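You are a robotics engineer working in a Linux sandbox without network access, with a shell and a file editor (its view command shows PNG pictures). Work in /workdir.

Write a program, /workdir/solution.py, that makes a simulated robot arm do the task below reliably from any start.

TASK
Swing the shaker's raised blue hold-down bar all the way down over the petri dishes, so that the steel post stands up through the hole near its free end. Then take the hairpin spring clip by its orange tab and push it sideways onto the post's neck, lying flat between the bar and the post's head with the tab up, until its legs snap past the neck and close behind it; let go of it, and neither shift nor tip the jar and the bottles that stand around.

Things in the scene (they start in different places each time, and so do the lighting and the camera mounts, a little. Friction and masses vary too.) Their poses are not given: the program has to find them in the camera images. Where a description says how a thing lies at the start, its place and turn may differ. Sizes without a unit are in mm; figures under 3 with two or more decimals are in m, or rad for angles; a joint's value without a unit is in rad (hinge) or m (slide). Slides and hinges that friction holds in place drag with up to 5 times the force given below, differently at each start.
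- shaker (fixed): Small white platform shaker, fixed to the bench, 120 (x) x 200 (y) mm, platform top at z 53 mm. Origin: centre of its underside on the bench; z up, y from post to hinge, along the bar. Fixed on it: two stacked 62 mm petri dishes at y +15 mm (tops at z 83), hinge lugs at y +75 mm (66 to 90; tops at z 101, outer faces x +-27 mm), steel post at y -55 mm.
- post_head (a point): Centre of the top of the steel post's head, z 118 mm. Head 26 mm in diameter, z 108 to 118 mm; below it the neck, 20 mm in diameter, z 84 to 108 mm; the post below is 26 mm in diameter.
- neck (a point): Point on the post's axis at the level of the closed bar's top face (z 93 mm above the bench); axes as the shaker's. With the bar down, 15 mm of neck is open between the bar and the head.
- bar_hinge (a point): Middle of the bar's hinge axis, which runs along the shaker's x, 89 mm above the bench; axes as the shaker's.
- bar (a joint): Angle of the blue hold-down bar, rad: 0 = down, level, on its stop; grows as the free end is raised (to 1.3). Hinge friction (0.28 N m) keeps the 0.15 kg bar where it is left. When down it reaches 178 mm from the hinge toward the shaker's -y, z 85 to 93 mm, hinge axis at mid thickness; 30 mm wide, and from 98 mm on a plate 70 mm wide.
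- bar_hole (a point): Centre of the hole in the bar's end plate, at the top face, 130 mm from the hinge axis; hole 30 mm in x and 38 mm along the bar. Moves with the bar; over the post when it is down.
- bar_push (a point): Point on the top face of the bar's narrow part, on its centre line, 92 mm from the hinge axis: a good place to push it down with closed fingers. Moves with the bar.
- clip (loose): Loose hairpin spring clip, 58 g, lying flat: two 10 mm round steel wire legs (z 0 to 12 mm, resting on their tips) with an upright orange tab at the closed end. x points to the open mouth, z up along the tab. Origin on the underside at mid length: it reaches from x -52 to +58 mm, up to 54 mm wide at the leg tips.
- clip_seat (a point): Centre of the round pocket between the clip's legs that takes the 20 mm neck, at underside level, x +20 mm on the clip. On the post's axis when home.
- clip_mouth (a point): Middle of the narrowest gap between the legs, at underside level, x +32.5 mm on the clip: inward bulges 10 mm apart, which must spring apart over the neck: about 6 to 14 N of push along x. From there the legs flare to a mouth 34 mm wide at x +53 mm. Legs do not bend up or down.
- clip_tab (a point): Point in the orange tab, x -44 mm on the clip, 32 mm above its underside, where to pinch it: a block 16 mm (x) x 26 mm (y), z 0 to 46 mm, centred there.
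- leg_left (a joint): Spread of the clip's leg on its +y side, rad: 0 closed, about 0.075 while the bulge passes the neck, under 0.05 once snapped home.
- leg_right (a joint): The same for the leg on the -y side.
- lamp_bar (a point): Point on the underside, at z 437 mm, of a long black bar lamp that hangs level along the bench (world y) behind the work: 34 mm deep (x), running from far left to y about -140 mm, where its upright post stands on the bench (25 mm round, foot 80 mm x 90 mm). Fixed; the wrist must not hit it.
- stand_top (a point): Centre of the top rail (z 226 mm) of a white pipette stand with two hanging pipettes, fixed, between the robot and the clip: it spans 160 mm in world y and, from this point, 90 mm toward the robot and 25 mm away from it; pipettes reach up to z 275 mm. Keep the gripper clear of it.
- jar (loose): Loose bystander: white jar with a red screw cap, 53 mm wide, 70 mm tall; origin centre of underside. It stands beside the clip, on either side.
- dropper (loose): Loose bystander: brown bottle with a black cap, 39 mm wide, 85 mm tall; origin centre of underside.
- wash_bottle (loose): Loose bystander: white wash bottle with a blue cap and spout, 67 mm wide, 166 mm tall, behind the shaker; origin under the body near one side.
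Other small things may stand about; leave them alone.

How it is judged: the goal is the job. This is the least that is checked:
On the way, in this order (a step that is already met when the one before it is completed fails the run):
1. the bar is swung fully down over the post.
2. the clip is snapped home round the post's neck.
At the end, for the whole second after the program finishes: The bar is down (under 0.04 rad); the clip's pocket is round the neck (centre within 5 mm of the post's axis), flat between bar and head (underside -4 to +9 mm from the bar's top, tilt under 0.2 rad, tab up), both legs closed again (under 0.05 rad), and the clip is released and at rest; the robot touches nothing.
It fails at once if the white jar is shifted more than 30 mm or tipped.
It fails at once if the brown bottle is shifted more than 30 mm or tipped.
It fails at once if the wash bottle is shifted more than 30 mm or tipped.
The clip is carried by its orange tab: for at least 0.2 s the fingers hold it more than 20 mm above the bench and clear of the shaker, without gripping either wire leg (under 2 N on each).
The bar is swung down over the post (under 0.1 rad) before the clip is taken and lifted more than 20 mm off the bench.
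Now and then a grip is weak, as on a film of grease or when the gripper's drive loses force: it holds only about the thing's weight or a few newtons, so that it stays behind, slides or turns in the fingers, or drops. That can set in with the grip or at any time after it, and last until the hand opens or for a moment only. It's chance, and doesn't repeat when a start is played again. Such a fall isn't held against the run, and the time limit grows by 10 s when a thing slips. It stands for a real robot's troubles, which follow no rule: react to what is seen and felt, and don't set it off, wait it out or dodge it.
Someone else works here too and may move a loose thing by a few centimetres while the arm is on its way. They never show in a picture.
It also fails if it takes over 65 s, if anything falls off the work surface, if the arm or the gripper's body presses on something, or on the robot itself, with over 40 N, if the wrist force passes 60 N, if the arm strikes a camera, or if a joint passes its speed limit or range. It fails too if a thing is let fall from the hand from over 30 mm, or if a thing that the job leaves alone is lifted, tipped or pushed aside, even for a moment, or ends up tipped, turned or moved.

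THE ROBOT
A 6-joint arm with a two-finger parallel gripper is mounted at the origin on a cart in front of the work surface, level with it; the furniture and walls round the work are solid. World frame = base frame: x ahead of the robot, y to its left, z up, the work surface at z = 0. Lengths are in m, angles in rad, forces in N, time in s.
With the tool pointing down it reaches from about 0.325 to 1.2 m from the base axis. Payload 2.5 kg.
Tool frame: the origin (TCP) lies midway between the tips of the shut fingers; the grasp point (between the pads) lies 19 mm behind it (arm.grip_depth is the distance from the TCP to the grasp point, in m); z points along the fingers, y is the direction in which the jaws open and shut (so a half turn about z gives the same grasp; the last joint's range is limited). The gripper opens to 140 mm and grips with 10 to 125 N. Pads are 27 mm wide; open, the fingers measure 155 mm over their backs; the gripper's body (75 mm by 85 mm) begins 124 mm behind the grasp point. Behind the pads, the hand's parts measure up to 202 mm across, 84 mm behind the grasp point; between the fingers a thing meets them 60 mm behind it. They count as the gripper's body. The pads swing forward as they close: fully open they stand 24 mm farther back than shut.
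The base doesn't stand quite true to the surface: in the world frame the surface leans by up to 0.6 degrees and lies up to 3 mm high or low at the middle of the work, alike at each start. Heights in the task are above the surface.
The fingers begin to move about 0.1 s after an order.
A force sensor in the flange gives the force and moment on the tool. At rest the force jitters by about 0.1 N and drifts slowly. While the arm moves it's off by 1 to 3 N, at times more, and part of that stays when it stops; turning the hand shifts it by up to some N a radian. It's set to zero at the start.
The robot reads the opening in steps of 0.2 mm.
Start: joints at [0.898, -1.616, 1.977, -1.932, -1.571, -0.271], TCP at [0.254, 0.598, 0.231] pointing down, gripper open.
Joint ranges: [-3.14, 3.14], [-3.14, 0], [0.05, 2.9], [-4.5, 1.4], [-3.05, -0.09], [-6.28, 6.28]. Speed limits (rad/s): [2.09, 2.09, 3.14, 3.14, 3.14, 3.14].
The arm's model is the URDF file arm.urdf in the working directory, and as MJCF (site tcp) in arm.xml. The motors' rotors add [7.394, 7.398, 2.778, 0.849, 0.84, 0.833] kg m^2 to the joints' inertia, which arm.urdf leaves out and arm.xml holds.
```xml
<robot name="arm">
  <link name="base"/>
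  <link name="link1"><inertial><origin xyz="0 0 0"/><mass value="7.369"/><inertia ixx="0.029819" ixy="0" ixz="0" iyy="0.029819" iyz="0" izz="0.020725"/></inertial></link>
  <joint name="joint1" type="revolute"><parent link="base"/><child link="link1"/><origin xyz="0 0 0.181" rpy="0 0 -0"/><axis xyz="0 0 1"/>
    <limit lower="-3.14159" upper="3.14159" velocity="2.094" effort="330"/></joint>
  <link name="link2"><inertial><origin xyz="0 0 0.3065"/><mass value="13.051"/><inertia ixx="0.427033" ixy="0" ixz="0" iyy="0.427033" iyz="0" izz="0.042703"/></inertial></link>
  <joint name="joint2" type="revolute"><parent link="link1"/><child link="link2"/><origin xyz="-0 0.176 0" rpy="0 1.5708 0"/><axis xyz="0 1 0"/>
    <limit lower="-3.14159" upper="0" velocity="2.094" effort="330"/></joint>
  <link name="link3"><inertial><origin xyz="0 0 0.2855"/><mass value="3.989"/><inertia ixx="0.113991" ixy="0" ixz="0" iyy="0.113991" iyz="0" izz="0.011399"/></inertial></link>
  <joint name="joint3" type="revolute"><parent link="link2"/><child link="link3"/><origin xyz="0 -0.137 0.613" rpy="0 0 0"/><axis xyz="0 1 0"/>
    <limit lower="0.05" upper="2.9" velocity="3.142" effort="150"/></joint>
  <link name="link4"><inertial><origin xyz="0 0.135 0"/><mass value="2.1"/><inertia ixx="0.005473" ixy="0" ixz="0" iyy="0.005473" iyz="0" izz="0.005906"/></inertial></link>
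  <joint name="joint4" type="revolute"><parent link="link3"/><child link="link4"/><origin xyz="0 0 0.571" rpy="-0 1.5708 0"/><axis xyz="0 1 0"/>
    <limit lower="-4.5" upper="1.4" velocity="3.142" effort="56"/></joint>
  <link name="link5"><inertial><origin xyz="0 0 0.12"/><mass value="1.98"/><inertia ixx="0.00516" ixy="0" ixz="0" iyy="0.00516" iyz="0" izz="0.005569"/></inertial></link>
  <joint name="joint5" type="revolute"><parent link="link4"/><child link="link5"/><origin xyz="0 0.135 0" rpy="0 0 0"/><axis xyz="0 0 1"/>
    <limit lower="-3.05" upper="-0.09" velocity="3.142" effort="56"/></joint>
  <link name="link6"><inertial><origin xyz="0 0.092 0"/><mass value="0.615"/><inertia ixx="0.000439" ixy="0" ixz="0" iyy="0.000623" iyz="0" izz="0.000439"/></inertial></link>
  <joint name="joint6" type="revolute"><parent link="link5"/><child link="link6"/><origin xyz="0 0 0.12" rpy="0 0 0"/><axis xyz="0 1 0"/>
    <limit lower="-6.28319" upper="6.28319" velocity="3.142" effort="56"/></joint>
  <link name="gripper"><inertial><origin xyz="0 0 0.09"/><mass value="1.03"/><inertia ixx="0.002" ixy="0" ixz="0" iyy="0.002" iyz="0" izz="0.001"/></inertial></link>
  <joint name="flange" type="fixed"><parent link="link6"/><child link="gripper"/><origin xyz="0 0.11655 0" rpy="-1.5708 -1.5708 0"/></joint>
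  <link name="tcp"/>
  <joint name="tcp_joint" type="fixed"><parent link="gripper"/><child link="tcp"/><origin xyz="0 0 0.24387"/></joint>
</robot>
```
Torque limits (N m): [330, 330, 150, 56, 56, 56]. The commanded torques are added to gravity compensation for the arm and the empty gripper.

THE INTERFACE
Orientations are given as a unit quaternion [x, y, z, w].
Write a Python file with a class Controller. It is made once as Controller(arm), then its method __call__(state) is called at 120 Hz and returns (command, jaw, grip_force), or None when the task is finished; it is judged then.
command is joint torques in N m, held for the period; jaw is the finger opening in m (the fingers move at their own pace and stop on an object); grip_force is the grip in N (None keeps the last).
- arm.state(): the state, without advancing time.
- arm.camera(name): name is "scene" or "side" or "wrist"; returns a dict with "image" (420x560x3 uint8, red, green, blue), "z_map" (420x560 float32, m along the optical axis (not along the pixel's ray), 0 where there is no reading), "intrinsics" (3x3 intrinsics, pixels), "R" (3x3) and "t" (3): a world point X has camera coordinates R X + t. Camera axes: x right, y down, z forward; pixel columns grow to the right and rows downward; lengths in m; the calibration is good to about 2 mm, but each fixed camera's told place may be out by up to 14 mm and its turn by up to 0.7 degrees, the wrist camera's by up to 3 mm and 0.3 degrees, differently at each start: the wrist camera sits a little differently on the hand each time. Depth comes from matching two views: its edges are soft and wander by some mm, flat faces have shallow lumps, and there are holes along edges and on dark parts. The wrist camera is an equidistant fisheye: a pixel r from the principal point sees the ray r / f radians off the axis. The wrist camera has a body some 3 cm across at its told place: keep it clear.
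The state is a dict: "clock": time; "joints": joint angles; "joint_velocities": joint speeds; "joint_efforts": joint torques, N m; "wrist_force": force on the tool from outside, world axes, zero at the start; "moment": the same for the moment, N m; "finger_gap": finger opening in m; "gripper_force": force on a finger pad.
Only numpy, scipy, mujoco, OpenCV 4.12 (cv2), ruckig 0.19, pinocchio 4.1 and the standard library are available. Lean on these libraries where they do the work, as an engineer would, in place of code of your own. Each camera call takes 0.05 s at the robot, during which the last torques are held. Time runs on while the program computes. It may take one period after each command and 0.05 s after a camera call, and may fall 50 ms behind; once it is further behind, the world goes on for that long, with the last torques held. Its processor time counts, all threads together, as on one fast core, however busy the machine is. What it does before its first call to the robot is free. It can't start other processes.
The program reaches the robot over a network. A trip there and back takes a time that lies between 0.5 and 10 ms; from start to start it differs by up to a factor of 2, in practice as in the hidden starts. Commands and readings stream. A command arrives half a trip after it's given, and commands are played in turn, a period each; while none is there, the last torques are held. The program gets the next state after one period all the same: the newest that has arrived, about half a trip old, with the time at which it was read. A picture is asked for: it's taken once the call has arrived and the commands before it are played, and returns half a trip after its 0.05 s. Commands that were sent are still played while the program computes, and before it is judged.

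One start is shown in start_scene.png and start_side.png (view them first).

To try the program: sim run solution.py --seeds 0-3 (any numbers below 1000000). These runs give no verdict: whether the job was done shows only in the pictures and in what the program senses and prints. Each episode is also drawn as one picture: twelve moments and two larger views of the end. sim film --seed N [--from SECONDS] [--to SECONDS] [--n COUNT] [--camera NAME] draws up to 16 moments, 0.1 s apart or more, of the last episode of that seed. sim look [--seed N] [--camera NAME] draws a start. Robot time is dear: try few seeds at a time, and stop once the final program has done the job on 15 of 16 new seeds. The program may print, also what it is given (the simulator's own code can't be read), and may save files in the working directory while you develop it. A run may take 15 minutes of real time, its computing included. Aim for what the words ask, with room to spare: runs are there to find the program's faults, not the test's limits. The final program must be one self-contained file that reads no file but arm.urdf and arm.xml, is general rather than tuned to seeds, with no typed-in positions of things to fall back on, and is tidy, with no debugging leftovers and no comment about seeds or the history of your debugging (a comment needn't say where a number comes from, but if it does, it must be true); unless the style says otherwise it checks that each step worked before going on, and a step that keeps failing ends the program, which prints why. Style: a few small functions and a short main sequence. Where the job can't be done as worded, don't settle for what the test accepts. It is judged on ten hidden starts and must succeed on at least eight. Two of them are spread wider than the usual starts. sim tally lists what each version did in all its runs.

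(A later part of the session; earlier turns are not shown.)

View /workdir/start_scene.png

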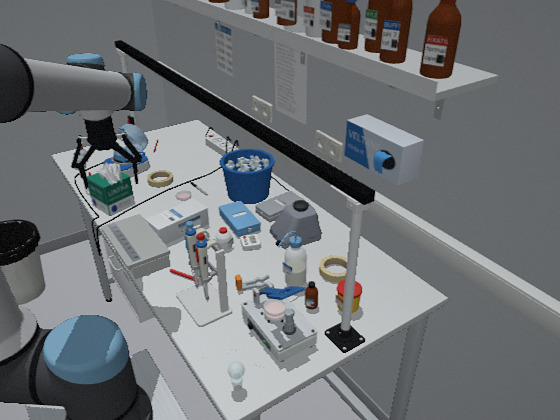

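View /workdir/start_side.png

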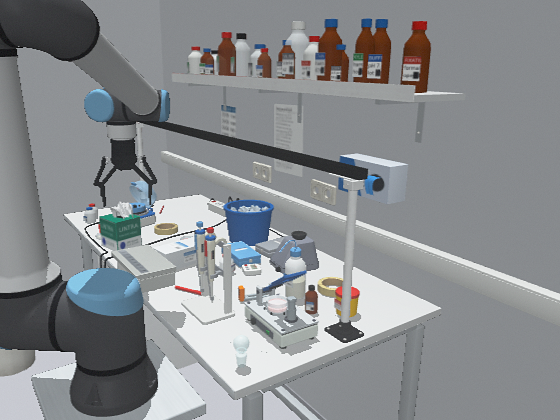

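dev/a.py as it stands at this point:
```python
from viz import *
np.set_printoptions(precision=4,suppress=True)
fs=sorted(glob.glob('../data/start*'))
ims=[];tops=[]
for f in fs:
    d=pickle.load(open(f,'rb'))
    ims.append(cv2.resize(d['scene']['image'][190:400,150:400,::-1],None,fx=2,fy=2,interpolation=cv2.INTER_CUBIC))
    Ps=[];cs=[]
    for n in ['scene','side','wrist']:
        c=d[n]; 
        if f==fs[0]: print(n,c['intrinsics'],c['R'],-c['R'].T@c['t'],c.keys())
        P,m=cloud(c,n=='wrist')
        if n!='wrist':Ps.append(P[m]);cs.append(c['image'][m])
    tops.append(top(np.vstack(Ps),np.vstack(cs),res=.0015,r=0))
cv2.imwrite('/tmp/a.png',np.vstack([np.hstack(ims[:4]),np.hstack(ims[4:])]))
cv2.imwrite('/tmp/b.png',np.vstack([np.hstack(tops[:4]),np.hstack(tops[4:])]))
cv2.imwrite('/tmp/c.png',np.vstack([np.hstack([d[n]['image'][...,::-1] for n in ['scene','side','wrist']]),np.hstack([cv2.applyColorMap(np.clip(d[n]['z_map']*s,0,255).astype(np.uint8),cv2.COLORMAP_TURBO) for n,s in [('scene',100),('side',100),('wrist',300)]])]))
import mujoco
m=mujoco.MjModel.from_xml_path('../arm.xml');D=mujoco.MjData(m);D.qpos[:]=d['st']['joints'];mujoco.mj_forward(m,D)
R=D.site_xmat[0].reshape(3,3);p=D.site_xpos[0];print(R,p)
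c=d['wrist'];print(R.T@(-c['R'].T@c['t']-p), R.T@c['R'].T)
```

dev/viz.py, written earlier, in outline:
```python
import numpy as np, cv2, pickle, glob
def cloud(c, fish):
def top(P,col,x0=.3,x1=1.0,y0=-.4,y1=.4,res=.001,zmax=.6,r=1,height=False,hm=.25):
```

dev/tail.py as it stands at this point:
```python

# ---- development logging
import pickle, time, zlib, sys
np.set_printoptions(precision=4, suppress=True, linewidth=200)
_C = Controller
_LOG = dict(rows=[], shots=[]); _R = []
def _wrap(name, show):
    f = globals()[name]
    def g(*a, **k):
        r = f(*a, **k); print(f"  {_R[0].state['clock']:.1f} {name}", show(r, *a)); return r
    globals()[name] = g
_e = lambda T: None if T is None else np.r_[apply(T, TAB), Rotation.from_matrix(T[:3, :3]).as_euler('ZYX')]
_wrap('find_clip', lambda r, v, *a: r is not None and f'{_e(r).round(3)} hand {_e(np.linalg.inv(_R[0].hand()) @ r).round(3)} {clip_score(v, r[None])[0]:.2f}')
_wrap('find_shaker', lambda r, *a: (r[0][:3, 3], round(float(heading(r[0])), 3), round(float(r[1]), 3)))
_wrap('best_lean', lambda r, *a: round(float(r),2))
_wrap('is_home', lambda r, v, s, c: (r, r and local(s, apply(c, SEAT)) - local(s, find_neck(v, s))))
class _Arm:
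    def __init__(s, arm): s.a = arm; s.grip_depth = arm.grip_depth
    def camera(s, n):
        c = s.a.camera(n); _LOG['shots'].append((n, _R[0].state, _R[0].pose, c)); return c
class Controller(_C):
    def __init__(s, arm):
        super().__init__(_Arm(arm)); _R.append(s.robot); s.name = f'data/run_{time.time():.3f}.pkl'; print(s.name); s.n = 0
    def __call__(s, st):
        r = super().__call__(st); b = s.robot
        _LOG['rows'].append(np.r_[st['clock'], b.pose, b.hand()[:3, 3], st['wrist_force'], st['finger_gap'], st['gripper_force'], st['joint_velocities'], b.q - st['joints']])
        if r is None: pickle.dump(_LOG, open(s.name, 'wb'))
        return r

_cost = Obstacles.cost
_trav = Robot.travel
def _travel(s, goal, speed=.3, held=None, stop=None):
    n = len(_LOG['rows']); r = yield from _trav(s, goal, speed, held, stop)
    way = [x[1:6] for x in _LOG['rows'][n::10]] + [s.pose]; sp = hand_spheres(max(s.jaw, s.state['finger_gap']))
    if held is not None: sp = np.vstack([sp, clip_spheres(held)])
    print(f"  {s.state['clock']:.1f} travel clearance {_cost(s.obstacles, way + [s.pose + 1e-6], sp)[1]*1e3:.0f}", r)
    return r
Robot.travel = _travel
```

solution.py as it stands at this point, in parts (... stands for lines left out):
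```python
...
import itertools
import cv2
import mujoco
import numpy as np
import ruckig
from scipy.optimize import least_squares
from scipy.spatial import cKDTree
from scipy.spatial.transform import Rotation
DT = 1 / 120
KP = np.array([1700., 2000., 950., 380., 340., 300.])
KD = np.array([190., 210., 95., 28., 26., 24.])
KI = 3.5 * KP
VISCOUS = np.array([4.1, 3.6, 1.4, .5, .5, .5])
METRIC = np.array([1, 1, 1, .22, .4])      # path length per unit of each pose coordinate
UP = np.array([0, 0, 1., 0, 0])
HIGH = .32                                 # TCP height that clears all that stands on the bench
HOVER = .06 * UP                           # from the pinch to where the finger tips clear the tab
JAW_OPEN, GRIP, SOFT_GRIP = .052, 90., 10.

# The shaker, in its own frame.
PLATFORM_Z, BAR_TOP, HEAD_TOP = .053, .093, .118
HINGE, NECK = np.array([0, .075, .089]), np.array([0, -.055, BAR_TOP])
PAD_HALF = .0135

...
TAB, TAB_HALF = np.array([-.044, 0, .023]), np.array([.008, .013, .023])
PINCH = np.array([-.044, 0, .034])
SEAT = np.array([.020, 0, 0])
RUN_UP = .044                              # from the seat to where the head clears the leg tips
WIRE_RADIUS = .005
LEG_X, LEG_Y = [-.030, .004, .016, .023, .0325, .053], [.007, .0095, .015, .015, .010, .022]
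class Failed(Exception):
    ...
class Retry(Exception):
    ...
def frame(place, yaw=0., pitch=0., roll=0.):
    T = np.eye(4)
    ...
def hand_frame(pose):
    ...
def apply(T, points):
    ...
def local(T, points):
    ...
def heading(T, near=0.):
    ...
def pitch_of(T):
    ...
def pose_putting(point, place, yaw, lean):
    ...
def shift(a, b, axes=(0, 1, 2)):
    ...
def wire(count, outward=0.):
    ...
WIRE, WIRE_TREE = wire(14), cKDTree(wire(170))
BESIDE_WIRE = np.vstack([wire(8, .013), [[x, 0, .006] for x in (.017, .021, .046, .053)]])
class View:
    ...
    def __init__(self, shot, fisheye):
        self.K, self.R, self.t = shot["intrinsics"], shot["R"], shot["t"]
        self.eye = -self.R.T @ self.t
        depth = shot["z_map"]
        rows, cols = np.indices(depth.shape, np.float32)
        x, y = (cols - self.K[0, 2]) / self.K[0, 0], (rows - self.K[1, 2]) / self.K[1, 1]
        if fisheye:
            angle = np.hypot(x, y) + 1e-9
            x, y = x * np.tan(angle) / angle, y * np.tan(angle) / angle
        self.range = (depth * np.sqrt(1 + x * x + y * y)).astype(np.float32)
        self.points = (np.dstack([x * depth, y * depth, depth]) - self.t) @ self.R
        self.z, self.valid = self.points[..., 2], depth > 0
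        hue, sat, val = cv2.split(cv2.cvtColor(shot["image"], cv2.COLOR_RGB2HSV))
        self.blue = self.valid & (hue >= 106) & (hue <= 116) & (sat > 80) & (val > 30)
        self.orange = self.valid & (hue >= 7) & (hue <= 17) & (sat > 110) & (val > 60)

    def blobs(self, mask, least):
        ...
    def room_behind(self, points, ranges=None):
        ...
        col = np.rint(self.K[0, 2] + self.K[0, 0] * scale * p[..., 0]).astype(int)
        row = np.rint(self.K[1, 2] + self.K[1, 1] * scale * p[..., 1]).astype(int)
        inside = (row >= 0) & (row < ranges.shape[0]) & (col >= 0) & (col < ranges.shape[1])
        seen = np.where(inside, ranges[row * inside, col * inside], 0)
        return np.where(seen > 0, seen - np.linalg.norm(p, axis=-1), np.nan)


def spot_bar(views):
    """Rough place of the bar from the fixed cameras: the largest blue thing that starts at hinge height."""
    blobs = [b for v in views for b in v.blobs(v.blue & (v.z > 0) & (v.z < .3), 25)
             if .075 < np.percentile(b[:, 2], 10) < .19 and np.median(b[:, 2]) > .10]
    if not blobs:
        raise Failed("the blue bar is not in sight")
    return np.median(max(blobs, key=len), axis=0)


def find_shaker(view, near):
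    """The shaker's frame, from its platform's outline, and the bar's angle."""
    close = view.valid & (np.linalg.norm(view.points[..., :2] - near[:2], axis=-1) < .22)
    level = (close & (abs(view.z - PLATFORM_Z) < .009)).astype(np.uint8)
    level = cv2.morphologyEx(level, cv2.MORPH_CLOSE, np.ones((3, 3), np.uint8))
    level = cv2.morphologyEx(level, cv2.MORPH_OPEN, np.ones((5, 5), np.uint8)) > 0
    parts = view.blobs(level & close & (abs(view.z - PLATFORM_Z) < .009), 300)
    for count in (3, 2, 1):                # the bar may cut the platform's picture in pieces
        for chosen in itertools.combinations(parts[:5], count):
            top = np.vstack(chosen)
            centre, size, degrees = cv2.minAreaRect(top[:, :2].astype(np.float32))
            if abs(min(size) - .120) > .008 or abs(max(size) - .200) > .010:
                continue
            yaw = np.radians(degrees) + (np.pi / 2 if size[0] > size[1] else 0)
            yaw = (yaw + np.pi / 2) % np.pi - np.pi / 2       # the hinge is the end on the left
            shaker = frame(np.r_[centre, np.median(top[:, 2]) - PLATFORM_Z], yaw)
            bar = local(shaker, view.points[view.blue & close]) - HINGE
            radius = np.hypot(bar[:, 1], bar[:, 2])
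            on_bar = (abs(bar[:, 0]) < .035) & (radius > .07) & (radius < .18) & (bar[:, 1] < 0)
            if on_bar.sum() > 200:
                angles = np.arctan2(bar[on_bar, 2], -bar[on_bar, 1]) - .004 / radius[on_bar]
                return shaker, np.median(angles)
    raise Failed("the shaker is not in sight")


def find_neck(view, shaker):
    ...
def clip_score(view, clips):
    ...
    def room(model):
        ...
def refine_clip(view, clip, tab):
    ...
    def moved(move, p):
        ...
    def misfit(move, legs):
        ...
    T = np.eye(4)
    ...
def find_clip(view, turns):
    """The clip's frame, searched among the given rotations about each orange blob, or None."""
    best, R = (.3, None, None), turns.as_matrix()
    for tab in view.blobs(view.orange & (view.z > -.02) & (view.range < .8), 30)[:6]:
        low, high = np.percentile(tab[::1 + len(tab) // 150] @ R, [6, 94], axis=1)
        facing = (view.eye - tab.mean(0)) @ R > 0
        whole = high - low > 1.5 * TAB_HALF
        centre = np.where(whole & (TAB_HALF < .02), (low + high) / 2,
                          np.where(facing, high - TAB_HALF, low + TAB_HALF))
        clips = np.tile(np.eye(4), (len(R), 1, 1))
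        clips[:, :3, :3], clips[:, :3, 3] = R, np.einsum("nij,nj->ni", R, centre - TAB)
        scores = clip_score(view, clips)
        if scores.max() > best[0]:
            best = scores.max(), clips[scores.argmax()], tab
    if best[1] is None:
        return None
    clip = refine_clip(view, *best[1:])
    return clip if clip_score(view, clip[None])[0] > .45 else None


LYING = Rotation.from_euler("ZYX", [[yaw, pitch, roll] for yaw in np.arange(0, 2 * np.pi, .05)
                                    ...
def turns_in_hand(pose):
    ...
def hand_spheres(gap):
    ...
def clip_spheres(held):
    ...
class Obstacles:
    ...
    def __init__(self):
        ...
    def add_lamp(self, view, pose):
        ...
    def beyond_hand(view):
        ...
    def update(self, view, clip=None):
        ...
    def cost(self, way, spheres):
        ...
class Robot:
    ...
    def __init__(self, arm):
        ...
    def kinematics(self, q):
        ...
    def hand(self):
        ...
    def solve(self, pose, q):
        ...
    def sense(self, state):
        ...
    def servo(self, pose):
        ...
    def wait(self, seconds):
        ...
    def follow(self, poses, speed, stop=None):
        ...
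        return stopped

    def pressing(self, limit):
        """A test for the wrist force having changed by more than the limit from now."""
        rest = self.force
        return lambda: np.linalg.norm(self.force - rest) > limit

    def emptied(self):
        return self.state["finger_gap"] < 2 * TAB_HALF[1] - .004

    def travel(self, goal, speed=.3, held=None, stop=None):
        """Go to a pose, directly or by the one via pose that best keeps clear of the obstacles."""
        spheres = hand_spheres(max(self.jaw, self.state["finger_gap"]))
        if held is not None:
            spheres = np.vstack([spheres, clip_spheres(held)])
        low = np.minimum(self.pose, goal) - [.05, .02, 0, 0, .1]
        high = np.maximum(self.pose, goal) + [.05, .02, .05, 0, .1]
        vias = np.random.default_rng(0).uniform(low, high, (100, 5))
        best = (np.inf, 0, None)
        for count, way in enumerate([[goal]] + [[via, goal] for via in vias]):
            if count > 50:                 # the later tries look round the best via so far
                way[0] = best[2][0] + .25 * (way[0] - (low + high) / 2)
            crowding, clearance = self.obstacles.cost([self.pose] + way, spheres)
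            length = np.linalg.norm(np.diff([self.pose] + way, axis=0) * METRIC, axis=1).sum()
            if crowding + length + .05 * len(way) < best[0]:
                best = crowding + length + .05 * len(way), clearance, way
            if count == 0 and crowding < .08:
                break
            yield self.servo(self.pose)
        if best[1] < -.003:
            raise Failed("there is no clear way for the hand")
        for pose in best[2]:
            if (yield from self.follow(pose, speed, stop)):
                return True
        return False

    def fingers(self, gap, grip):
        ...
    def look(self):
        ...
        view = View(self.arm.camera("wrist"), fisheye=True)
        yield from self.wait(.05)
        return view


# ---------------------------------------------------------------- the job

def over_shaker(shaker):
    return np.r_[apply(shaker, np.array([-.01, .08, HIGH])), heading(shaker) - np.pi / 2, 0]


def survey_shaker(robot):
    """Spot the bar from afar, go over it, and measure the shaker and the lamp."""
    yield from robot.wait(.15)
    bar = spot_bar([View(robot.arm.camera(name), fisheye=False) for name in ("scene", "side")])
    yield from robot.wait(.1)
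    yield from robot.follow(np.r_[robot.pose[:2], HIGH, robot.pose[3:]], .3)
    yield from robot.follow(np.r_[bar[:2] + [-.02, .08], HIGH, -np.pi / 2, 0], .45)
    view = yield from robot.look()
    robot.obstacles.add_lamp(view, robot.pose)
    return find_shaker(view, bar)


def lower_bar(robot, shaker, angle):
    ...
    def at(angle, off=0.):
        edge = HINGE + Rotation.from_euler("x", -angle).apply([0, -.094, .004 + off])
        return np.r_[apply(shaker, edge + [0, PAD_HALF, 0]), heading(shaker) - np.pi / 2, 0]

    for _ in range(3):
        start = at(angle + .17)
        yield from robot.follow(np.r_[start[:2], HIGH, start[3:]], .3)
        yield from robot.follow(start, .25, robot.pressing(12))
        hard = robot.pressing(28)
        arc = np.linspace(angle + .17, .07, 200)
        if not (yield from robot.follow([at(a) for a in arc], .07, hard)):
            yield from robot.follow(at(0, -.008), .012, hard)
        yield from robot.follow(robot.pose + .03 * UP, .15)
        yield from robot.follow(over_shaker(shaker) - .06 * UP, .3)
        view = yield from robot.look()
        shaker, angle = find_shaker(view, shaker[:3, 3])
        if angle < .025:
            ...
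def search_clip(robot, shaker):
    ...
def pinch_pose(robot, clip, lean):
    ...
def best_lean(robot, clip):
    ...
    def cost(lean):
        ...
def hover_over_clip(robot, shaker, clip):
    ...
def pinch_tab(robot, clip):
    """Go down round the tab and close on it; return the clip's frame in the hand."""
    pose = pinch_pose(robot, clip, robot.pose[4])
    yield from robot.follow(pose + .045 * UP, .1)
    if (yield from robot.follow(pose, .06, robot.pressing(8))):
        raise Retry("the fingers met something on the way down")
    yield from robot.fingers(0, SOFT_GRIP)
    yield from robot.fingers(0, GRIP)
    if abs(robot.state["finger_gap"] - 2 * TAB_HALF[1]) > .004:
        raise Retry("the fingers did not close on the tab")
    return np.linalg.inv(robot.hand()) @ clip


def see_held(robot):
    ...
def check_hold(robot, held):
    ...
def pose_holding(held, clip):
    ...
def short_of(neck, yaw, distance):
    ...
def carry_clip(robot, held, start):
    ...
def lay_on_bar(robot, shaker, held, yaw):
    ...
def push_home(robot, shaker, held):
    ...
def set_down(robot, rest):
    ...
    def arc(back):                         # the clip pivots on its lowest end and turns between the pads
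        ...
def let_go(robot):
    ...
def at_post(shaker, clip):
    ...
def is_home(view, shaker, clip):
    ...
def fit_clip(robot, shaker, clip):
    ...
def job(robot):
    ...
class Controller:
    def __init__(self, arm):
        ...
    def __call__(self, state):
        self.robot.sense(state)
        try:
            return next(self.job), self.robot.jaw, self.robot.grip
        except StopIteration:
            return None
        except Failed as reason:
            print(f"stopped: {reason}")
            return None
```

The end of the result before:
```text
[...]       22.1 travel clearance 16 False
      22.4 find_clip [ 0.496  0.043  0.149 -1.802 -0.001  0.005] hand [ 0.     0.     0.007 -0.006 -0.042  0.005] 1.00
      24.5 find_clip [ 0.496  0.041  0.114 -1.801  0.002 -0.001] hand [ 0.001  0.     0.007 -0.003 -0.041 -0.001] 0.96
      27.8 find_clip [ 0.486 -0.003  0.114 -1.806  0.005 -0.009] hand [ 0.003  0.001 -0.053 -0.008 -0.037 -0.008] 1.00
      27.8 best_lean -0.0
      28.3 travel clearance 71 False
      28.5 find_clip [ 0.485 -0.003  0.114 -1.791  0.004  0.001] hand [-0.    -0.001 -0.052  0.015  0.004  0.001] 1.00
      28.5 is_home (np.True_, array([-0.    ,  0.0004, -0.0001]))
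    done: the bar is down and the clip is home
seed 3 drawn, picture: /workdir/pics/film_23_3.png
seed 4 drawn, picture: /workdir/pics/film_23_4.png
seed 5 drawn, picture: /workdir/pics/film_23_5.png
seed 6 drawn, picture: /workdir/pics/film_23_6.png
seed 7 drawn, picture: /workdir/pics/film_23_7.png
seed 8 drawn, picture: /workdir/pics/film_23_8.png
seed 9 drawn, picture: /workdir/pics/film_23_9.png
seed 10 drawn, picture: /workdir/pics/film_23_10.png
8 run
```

```bash
cd /workdir; python - <<'E'
s=open('solution.py').read()
def r(a,b):
    global s
    assert s.count(a)==1,a
    s=s.replace(a,b)
a=s.index('def spot_bar'); b=s.index('def find_shaker')
s=s[:a]+'''def spot_bar(views):
    """Rough place of the bar from the fixed cameras: the most blue in the air with no blue under it."""
    blue = np.vstack([v.points[v.blue] for v in views])
    high, low = blue[abs(blue[:, 2] - .15) < .06, :2], blue[abs(blue[:, 2] - .03) < .03, :2]
    places = high[::1 + len(high) // 400]
    votes = (cKDTree(high).query_ball_point(places, .07, return_length=True)
             - 3 * cKDTree(low).query_ball_point(places, .13, return_length=True))
    if votes.max(initial=0) < 40:
        raise Failed("the blue bar is not in sight")
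    return np.median(high[np.linalg.norm(high - places[votes.argmax()], axis=1) < .1], axis=0)


'''+s[b:]
r('''outline, and the bar's angle."""''','''outline, and the bar's angle; or None."""''')
r('''    raise Failed("the shaker is not in sight")


def find_neck''','''    return None


def find_neck''')
r('''    yield from robot.follow(np.r_[bar[:2] + [-.02, .08], HIGH, -np.pi / 2, 0], .45)
    view = yield from robot.look()
    robot.obstacles.add_lamp(view, robot.pose)
    return find_shaker(view, bar)
''','''    view, shaker, angle = yield from measure_shaker(robot, np.r_[bar + [-.02, .09], HIGH, -np.pi / 2, 0])
    robot.obstacles.add_lamp(view, robot.pose)
    return shaker, angle
''')
r('''def over_shaker(shaker):
    return np.r_[apply(shaker, np.array([-.01, .08, HIGH])), heading(shaker) - np.pi / 2, 0]
''','''def measure_shaker(robot, pose):
    """Look down on the shaker from a pose, or from near it; return the view, its frame and the bar's angle."""
    for aside in ([0, 0, 0], [-.01, .04, .03], [-.01, -.05, .03]):
        yield from robot.follow(pose + np.r_[aside, 0, 0], .4)
        view = yield from robot.look()
        if found := find_shaker(view, view.eye):
            return view, *found
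    raise Failed("the shaker is not in sight")
''')
r('''        yield from robot.follow(over_shaker(shaker) - .06 * UP, .3)
        view = yield from robot.look()
        shaker, angle = find_shaker(view, shaker[:3, 3])
''','''        above = np.r_[apply(shaker, np.array([-.01, .07, .26])), start[3:]]
        view, shaker, angle = yield from measure_shaker(robot, above)
''')
r('''def find_shaker(view, near):''','''def find_shaker(view):''')
r('find_shaker(view, view.eye)','find_shaker(view)')
r('- near[:2], axis=-1) < .22','- view.eye[:2], axis=-1) < .22')
r('''        if best[1] < -.003:''','''        if best[1] < min(self.obstacles.cost([self.pose, self.pose], spheres)[1], 0) - .003:''')
r('= .052, 90., 10.','= .045, 90., 10.')
open('solution.py','w').write(s)
t=open('dev/tail.py').read().replace("lambda r, *a: (r[0][:3, 3]","lambda r, *a: r and (r[0][:3, 3]")
open('dev/tail.py','w').write(t)
E
cat > dev/t2.py <<'E'
import sys,time; sys.path.insert(0,'/workdir')
from solution import *
from viz import pickle,glob
np.set_printoptions(precision=3,suppress=True,linewidth=200)
for f in sorted(glob.glob('../data/run*')):
    D=pickle.load(open(f,'rb')); views=[View(x[3],False) for x in D['shots'][:2]]
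    t=time.process_time();b=spot_bar(views);t=time.process_time()-t
    blue = np.vstack([v.points[v.blue] for v in views])
    high, low = blue[abs(blue[:, 2] - .15) < .06, :2], blue[abs(blue[:, 2] - .03) < .03, :2]
    votes = (cKDTree(high).query_ball_point(high, .07, return_length=True)- 3 * cKDTree(low).query_ball_point(high, .13, return_length=True))
    far=np.linalg.norm(high-b,axis=1)>.15
    v=View(D['shots'][2][3],1);s,a=find_shaker(v)
    hue=cv2.cvtColor(D['shots'][2][3]['image'],cv2.COLOR_RGB2HSV)[(np.linalg.norm(local(s,v.points)[...,:2]-[0,.0],axis=-1)<.012)&v.valid]
    c=D['shots'][5][3];v=View(c,1);oh=cv2.cvtColor(c['image'],cv2.COLOR_RGB2HSV)[v.orange&(v.range<.3)&(abs(np.indices((420,560))[1]-280)<50)]
    print(b,round(t,3),votes.max(),votes[far].max(),high[far][votes[far].argmax()],s[:2,3],round(a,2),np.median(hue,0),np.percentile(oh,[5,50,95],axis=0).T.ravel(), np.array(D['rows'])[:,12][np.array(D['rows'])[:,13]>80].mean())
E
cd dev; python t2.py
```

```text
[0.819 0.765] 0.006 411 332 [0.449 0.008] [ 0.445 -0.003] 0.73 [109. 161. 123.] [ 10.45  12.    12.   137.45 184.   193.    73.45 110.   151.  ] 0.022704
[0.822 0.757] 0.005 377 373 [0.48  0.006] [ 0.466 -0.006] 0.84 [108.  143.5  76. ] [ 11.  12.  13. 138. 181. 190.  88. 101. 172.] 0.022532
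[0.46  0.029] 0.004 383 226 [0.825 0.751] [0.461 0.05 ] 0.56 [109. 116. 127.] [ 10.  11.  11. 117. 172. 178.  93. 177. 197.] 0.022531999999999996
[0.799 0.757] 0.005 383 229 [0.485 0.017] [0.481 0.011] 0.73 [108. 143. 132.] [  9.  10.  11. 115. 154. 162.  72. 106. 115.] 0.022876131498470953
[0.468 0.002] 0.004 510 322 [0.81  0.758] [0.472 0.032] 0.43 [108. 162. 143.] [ 10.    11.    12.   148.   183.   192.35  71.   130.   154.  ] 0.02287616195856874
[ 0.437 -0.041] 0.004 563 372 [0.836 0.77 ] [ 0.439 -0.008] 0.44 [108. 159. 146.] [ 10.   11.   12.  137.8 180.  191.   78.  105.  110. ] 0.022531999999999996
[0.81  0.765] 0.005 402 276 [0.482 0.03 ] [ 0.459 -0.002] 0.94 [  4.  32. 179.] [ 11.  13.  16. 159. 181. 194.  72. 147. 149.] 0.022532
[0.452 0.018] 0.007 353 338 [0.814 0.773] [0.465 0.045] 0.56 [108. 162. 119.] [ 10.  12.  13. 144. 182. 199.  68.  81. 104.] 0.022704135113904168
[0.834 0.743] 0.008 387 67 [0.48  0.029] [0.449 0.051] 0.87 [162.5  26.  156.5] [ 10.  11.  13. 146. 186. 194.  79. 121. 182.] 0.022704154537286615
[0.809 0.764] 0.007 406 234 [0.493 0.017] [ 0.475 -0.008] 0.79 [110. 112. 119.] [  9.   11.   14.  117.  158.  167.   97.5 169.  172. ] 0.022532
[0.819 0.758] 0.007 437 187 [ 0.489 -0.001] [ 0.484 -0.011] 0.68 [108. 159. 112.] [ 10.   11.   12.  150.  184.  193.   70.3 117.  187. ] 0.022876142266335817
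```

```bash
cd /workdir; python - <<'E'
s=open('solution.py').read()
def r(a,b):
    global s
    assert s.count(a)==1,a
    s=s.replace(a,b)
a=s.index('def spot_bar'); b=s.index('def find_shaker')
s=s[:a]+'''def spot_bar(views):
    """Rough place of the bar from the fixed cameras: blue in the air, over a platform that is not blue."""
    def count(points, z, band, radius):
        layer = points[abs(points[:, 2] - z) < band, :2]
        return cKDTree(layer).query_ball_point(places, radius, return_length=True)

    blue = np.vstack([v.points[v.blue] for v in views])
    other = np.vstack([v.points[v.valid & ~v.blue] for v in views])
    high = blue[abs(blue[:, 2] - .15) < .06, :2]
    places = high[::1 + len(high) // 300]
    votes = (count(blue, .15, .06, .07) - 3 * count(blue, .03, .03, .15)) * count(other, PLATFORM_Z, .025, .09)
    if votes.max(initial=0) <= 0:
        raise Failed("the blue bar is not in sight")
    return np.median(high[np.linalg.norm(high - places[votes.argmax()], axis=1) < .1], axis=0)


'''+s[b:]
r('< 2 * TAB_HALF[1] - .004','< .017')
r('''    if abs(robot.state["finger_gap"] - 2 * TAB_HALF[1]) > .004:''','''    if robot.emptied() or robot.state["finger_gap"] > 2 * TAB_HALF[1] + .002:''')
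r('(val > 60)','(val > 45)')
r('''    def emptied(self):
''','''    def emptied(self):
        """Whether the fingers have closed farther than the tab lets them."""
''')
open('solution.py','w').write(s)
E
cat > dev/t2.py <<'E'
import sys,time; sys.path.insert(0,'/workdir')
from solution import *
from viz import pickle,glob
np.set_printoptions(precision=3,suppress=True,linewidth=200)
for f in sorted(glob.glob('../data/run*')):
    D=pickle.load(open(f,'rb')); views=[View(x[3],False) for x in D['shots'][:2]]
    t=time.process_time();b=spot_bar(views);t=time.process_time()-t
    def count(points, z, band, radius):
        layer = points[abs(points[:, 2] - z) < band, :2]
        return cKDTree(layer).query_ball_point(places, radius, return_length=True)
    blue = np.vstack([v.points[v.blue] for v in views]);other = np.vstack([v.points[v.valid & ~v.blue] for v in views])
    places= blue[abs(blue[:, 2] - .15) < .06, :2]
    votes = (count(blue, .15, .06, .07) - 3 * count(blue, .03, .03, .15)) * count(other, PLATFORM_Z, .025, .09)//1000
    far=np.linalg.norm(places-b,axis=1)>.15
    sc=[]
    for x in D['shots'][4:]:
        v=View(x[3],1);c=find_clip(v,LYING);sc.append(c is not None and round(clip_score(v,c[None])[0],2))
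    print(b,round(t,3),votes.max(),votes[far].max(),places[far][votes[far].argmax()],np.array(sc))
E
cd dev; python t2.py
```

```text
[ 0.45  -0.014] 0.04 1098 2 [0.848 0.779] [1. 1. 1. 1. 1. 1. 1. 1.]
[ 0.464 -0.013] 0.031 1181 3 [0.794 0.81 ] [1.   1.   1.   1.   1.   1.   0.96]
[0.46  0.029] 0.031 1249 2 [0.799 0.807] [1.   1.   1.   1.   1.   1.   0.96]
[ 0.471 -0.015] 0.035 775 1 [ 0.052 -0.04 ] [1.   1.   1.   1.   0.96 1.   1.   1.  ]
[0.468 0.001] 0.042 1693 2 [ 0.058 -0.048] [1.   1.   0.96 1.   1.   0.95 1.   1.  ]
[ 0.437 -0.041] 0.038 2042 3 [0.919 0.755] [1.   1.   1.   1.   1.   0.96 0.96 1.  ]
[0.469 0.022] 0.027 788 28 [0.594 0.129] [1.   1.   1.   1.   1.   1.   0.96 1.  ]
[0.452 0.018] 0.037 1123 0 [0.832 0.787] [0.96 1.   1.   1.   0.96 1.   0.93 1.  ]
[0.47 0.03] 0.033 222 2 [0.932 0.745] [1. 1. 1. 1. 1. 1. 1. 1. 1.]
[ 0.46  -0.001] 0.05 748 8 [0.618 0.224] [1.   1.   0.96 1.   1.   1.   1.   1.   0.96]
[ 0.475 -0.044] 0.029 666 12 [0.785 0.804] [1.   1.   0.96 1.   1.   1.   1.   1.  ]
```

```bash
cd /workdir; cat > dev/weak.py <<'E'

_L = Controller; _W = dict(on=False, used=False, jaw=.0252)
def _arm_on(name):
    f = globals()[name]
    def g(*a, **k):
        if not _W['used']: _W.update(on=True, used=True, t=_R[0].state['clock'] + DELAY)
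        return (yield from f(*a, **k))
    globals()[name] = g
_arm_on(PHASE)
class Controller(_L):
    def __call__(s, st):
        r = super().__call__(st)
        if r is not None and _W['on'] and st['clock'] > _W['t']:
            if r[1] > .03: _W['on'] = False; return r
            if st['clock'] > _W['t'] + .25: _W['jaw'] += (min(st['gripper_force'], 20) - FORCE) / 26000 * 4 / 120
            return r[0], _W['jaw'], r[2]
        return r
E
mk(){ (cat solution.py dev/tail.py; echo "PHASE,DELAY,FORCE='$2',$3,$4"; cat dev/weak.py) > dev/$1.py; }
mk wa carry_clip 1.8 0.5; mk wb lay_on_bar 1.0 2.0; mk wc carry_clip 0 0.4
sim run dev/wa.py --seeds 11; sim run dev/wb.py --seeds 12; sim run dev/wc.py --seeds 13
```

```text
seed 11: ran (43.58 s, 0.47 s of it while the program computed)
  peaks (forces smoothed over 0.04 s; joint_speed as a share of its limit): {'wrist_N': 29.26, 'joint_speed': 0.33}
  printed:
    data/run_1799221657.448.pkl
      4.0 find_shaker (array([ 0.4365,  0.0134, -0.0019]), -0.299, 0.476)
      9.2 find_shaker (array([ 0.4379,  0.0148, -0.0019]), -0.284, -0.003)
      11.1 travel clearance 65 False
      11.4 find_clip [0.465 0.284 0.022 1.468 0.011 0.005] hand [ 0.044  0.039 -0.298  1.468  0.011  0.005] 1.00
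      11.4 best_lean 0.15
      13.3 travel clearance 28 False
      13.6 find_clip [0.472 0.285 0.022 1.475 0.003 0.004] hand [ 0.012 -0.006 -0.051  0.008 -0.147  0.003] 1.00
      16.1 find_clip [0.474 0.285 0.036 1.493 0.003 0.006] hand [ 0.002 -0.003  0.007  0.018 -0.147  0.003] 1.00
      17.0 find_clip [ 0.475  0.285  0.081  1.502  0.005 -0.001] hand [ 0.002 -0.003  0.007  0.027 -0.145 -0.005] 1.00
      22.2 travel clearance 16 False
      22.5 find_clip False
    22.5 s: the clip slipped
      22.7 find_clip False
      24.0 find_clip False
      26.0 travel clearance 35 False
      26.2 find_clip [ 0.437  0.268  0.021  0.508  0.007 -0.007] hand [ 0.015  0.023 -0.299  0.508  0.007 -0.007] 1.00
      26.2 best_lean 0.15
      27.6 travel clearance 17 False
      27.9 find_clip [ 0.439  0.267  0.022  0.515  0.006 -0.004] hand [ 0.013 -0.002 -0.05   0.007 -0.144 -0.005] 1.00
      27.9 is_home (np.False_, np.False_)
      30.4 find_clip [ 0.441  0.266  0.037  0.53   0.011 -0.006] hand [ 0.002 -0.002  0.008  0.016 -0.139 -0.008] 1.00
      31.2 find_clip [ 0.441  0.266  0.082  0.533  0.009 -0.005] hand [ 0.002 -0.003  0.008  0.019 -0.141 -0.008] 0.96
      35.5 travel clearance 15 False
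      35.8 find_clip [ 0.453  0.068  0.149 -1.849  0.001  0.005] hand [ 0.002 -0.003  0.008  0.023 -0.14   0.002] 1.00
      37.8 find_clip [ 0.454  0.065  0.115 -1.857 -0.003 -0.003] hand [ 0.002 -0.003  0.007  0.021 -0.144 -0.005] 0.96
      41.2 find_clip [ 0.442  0.023  0.115 -1.86   0.005 -0.009] hand [ 0.011 -0.003 -0.053  0.018 -0.135 -0.011] 0.96
      41.2 best_lean -0.0
      41.9 travel clearance 70 False
      42.2 find_clip [ 0.443  0.022  0.114 -1.867  0.004 -0.014] hand [ 0.     0.    -0.053 -0.006  0.004 -0.014] 1.00
      42.2 is_home (np.True_, array([-0.0003,  0.0008, -0.0001]))
    done: the bar is down and the clip is home
seed 11 drawn, picture: /workdir/pics/film_24_11.png
1 run
seed 12: ran (35.83 s, 0.63 s of it while the program computed)
  peaks (forces smoothed over 0.04 s; joint_speed as a share of its limit): {'wrist_N': 31.03, 'joint_speed': 0.32}
  printed:
    data/run_1799221761.041.pkl
      4.0 find_shaker (array([0.4465, 0.0459, 0.0026]), -0.239, 0.586)
      9.6 find_shaker (array([0.4467, 0.0463, 0.0023]), -0.231, -0.004)
      11.5 travel clearance 51 False
      11.8 find_clip [ 0.462  0.255  0.025  1.069 -0.003  0.01 ] hand [ 0.034 -0.021 -0.295  1.07  -0.003  0.01 ] 1.00
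      11.8 best_lean 0.2
      13.4 travel clearance 20 False
      13.7 find_clip [0.463 0.256 0.025 1.076 0.004 0.004] hand [ 0.016 -0.001 -0.05   0.007 -0.197  0.002] 1.00
      16.2 find_clip [0.464 0.256 0.039 1.091 0.006 0.001] hand [ 0.002 -0.001  0.007  0.016 -0.194 -0.002] 1.00
      17.1 find_clip [ 0.464  0.256  0.084  1.085  0.008 -0.001] hand [ 0.002 -0.001  0.007  0.009 -0.192 -0.003] 1.00
      21.8 travel clearance 15 False
      22.1 find_clip [ 0.459  0.1    0.154 -1.798 -0.003  0.008] hand [ 0.002 -0.001  0.007  0.013 -0.195  0.006] 0.96
      24.4 find_clip [ 0.459  0.098  0.118 -1.814  0.001 -0.004] hand [ 0.002 -0.001  0.008  0.002 -0.193 -0.004] 1.00
      27.8 find_clip [ 0.456  0.078  0.118 -1.823  0.001 -0.016] hand [-0.011 -0.    -0.056 -0.007 -0.193 -0.015] 0.93
      27.8 best_lean -0.0
      28.6 travel clearance 53 False
      28.8 find_clip [ 0.456  0.079  0.118 -1.806  0.004 -0.012] hand [-0.    -0.001 -0.052  0.016  0.003 -0.012] 1.00
      28.8 is_home (np.False_, np.False_)
      31.0 find_clip [ 0.456  0.078  0.118 -1.826  0.005  0.003] hand [ 0.    -0.     0.007 -0.02   0.005  0.002] 1.00
      33.9 find_clip [ 0.45   0.054  0.118 -1.818  0.003  0.001] hand [ 0.    -0.001 -0.052 -0.012  0.003  0.001] 1.00
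      33.9 best_lean -0.0
      34.1 travel clearance 70 False
      34.4 find_clip [ 0.45   0.054  0.118 -1.83   0.002 -0.002] hand [ 0.     0.    -0.052 -0.011  0.001 -0.002] 1.00
      34.4 is_home (np.True_, array([-0.0005,  0.0007, -0.0001]))
    done: the bar is down and the clip is home
seed 12 drawn, picture: /workdir/pics/film_25_12.png
1 run
seed 13: ran (34.77 s, 0.58 s of it while the program computed)
  peaks (forces smoothed over 0.04 s; joint_speed as a share of its limit): {'wrist_N': 29.16, 'joint_speed': 0.36}; upsets: ['clip was moved 32 mm at 5.4 s']
  printed:
    data/run_1799221840.975.pkl
      4.0 find_shaker (array([0.4739, 0.0378, 0.0018]), -0.203, 0.442)
      9.4 find_shaker (array([0.4743, 0.0396, 0.0017]), -0.189, -0.002)
      11.3 travel clearance 39 False
      11.6 find_clip [ 0.472  0.174  0.025  0.683  0.006 -0.002] hand [ 0.047 -0.095 -0.295  0.683  0.006 -0.002] 1.00
      11.6 best_lean -0.0
      13.1 travel clearance 17 False
      13.4 find_clip [ 0.473  0.177  0.025  0.668  0.001 -0.012] hand [ 0.003  0.001 -0.053 -0.015  0.001 -0.012] 1.00
      15.9 find_clip [ 0.475  0.175  0.039  0.697  0.003 -0.007] hand [ 0.    -0.003  0.007  0.029  0.003 -0.007] 1.00
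      16.8 find_clip [ 0.475  0.175  0.082  0.674  0.044 -0.004] hand [-0.    -0.003  0.005  0.006  0.044 -0.004] 1.00
    16.8 s: the clip slipped
      17.1 find_clip False
      18.3 find_clip [ 0.446  0.193  0.025  0.207  0.006 -0.002] hand [-0.012  0.029 -0.112 -0.461  0.005 -0.002] 1.00
      18.3 best_lean 0.1
      19.3 travel clearance 24 False
      19.6 find_clip [ 0.444  0.192  0.025  0.206  0.002 -0.003] hand [ 0.006 -0.    -0.052 -0.001 -0.098 -0.003] 1.00
      19.6 is_home (np.False_, np.False_)
      22.1 find_clip [ 0.445  0.189  0.039  0.234  0.006 -0.007] hand [ 0.001 -0.003  0.007  0.028 -0.094 -0.01 ] 1.00
      23.1 find_clip [ 0.445  0.189  0.084  0.24   0.006 -0.005] hand [ 0.001 -0.004  0.007  0.035 -0.094 -0.008] 1.00
      26.9 travel clearance 14 False
      27.1 find_clip [ 0.485  0.095  0.153 -1.756  0.001  0.   ] hand [ 0.001 -0.004  0.007  0.038 -0.093 -0.004] 1.00
      29.2 find_clip [ 0.486  0.092  0.118 -1.771 -0.003 -0.001] hand [ 0.002 -0.003  0.007  0.027 -0.096 -0.003] 1.00
      32.5 find_clip [ 0.478  0.048  0.117 -1.777 -0.001 -0.006] hand [ 0.008 -0.003 -0.053  0.02  -0.094 -0.008] 1.00
      32.5 best_lean -0.0
      33.1 travel clearance 70 False
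      33.4 find_clip [ 0.477  0.048  0.117 -1.766 -0.002 -0.002] hand [-0.    -0.001 -0.052  0.011 -0.002 -0.002] 0.96
      33.4 is_home (np.True_, array([-0.0001,  0.0008,  0.0001]))
    done: the bar is down and the clip is home
seed 13 drawn, picture: /workdir/pics/film_26_13.png
1 run
```

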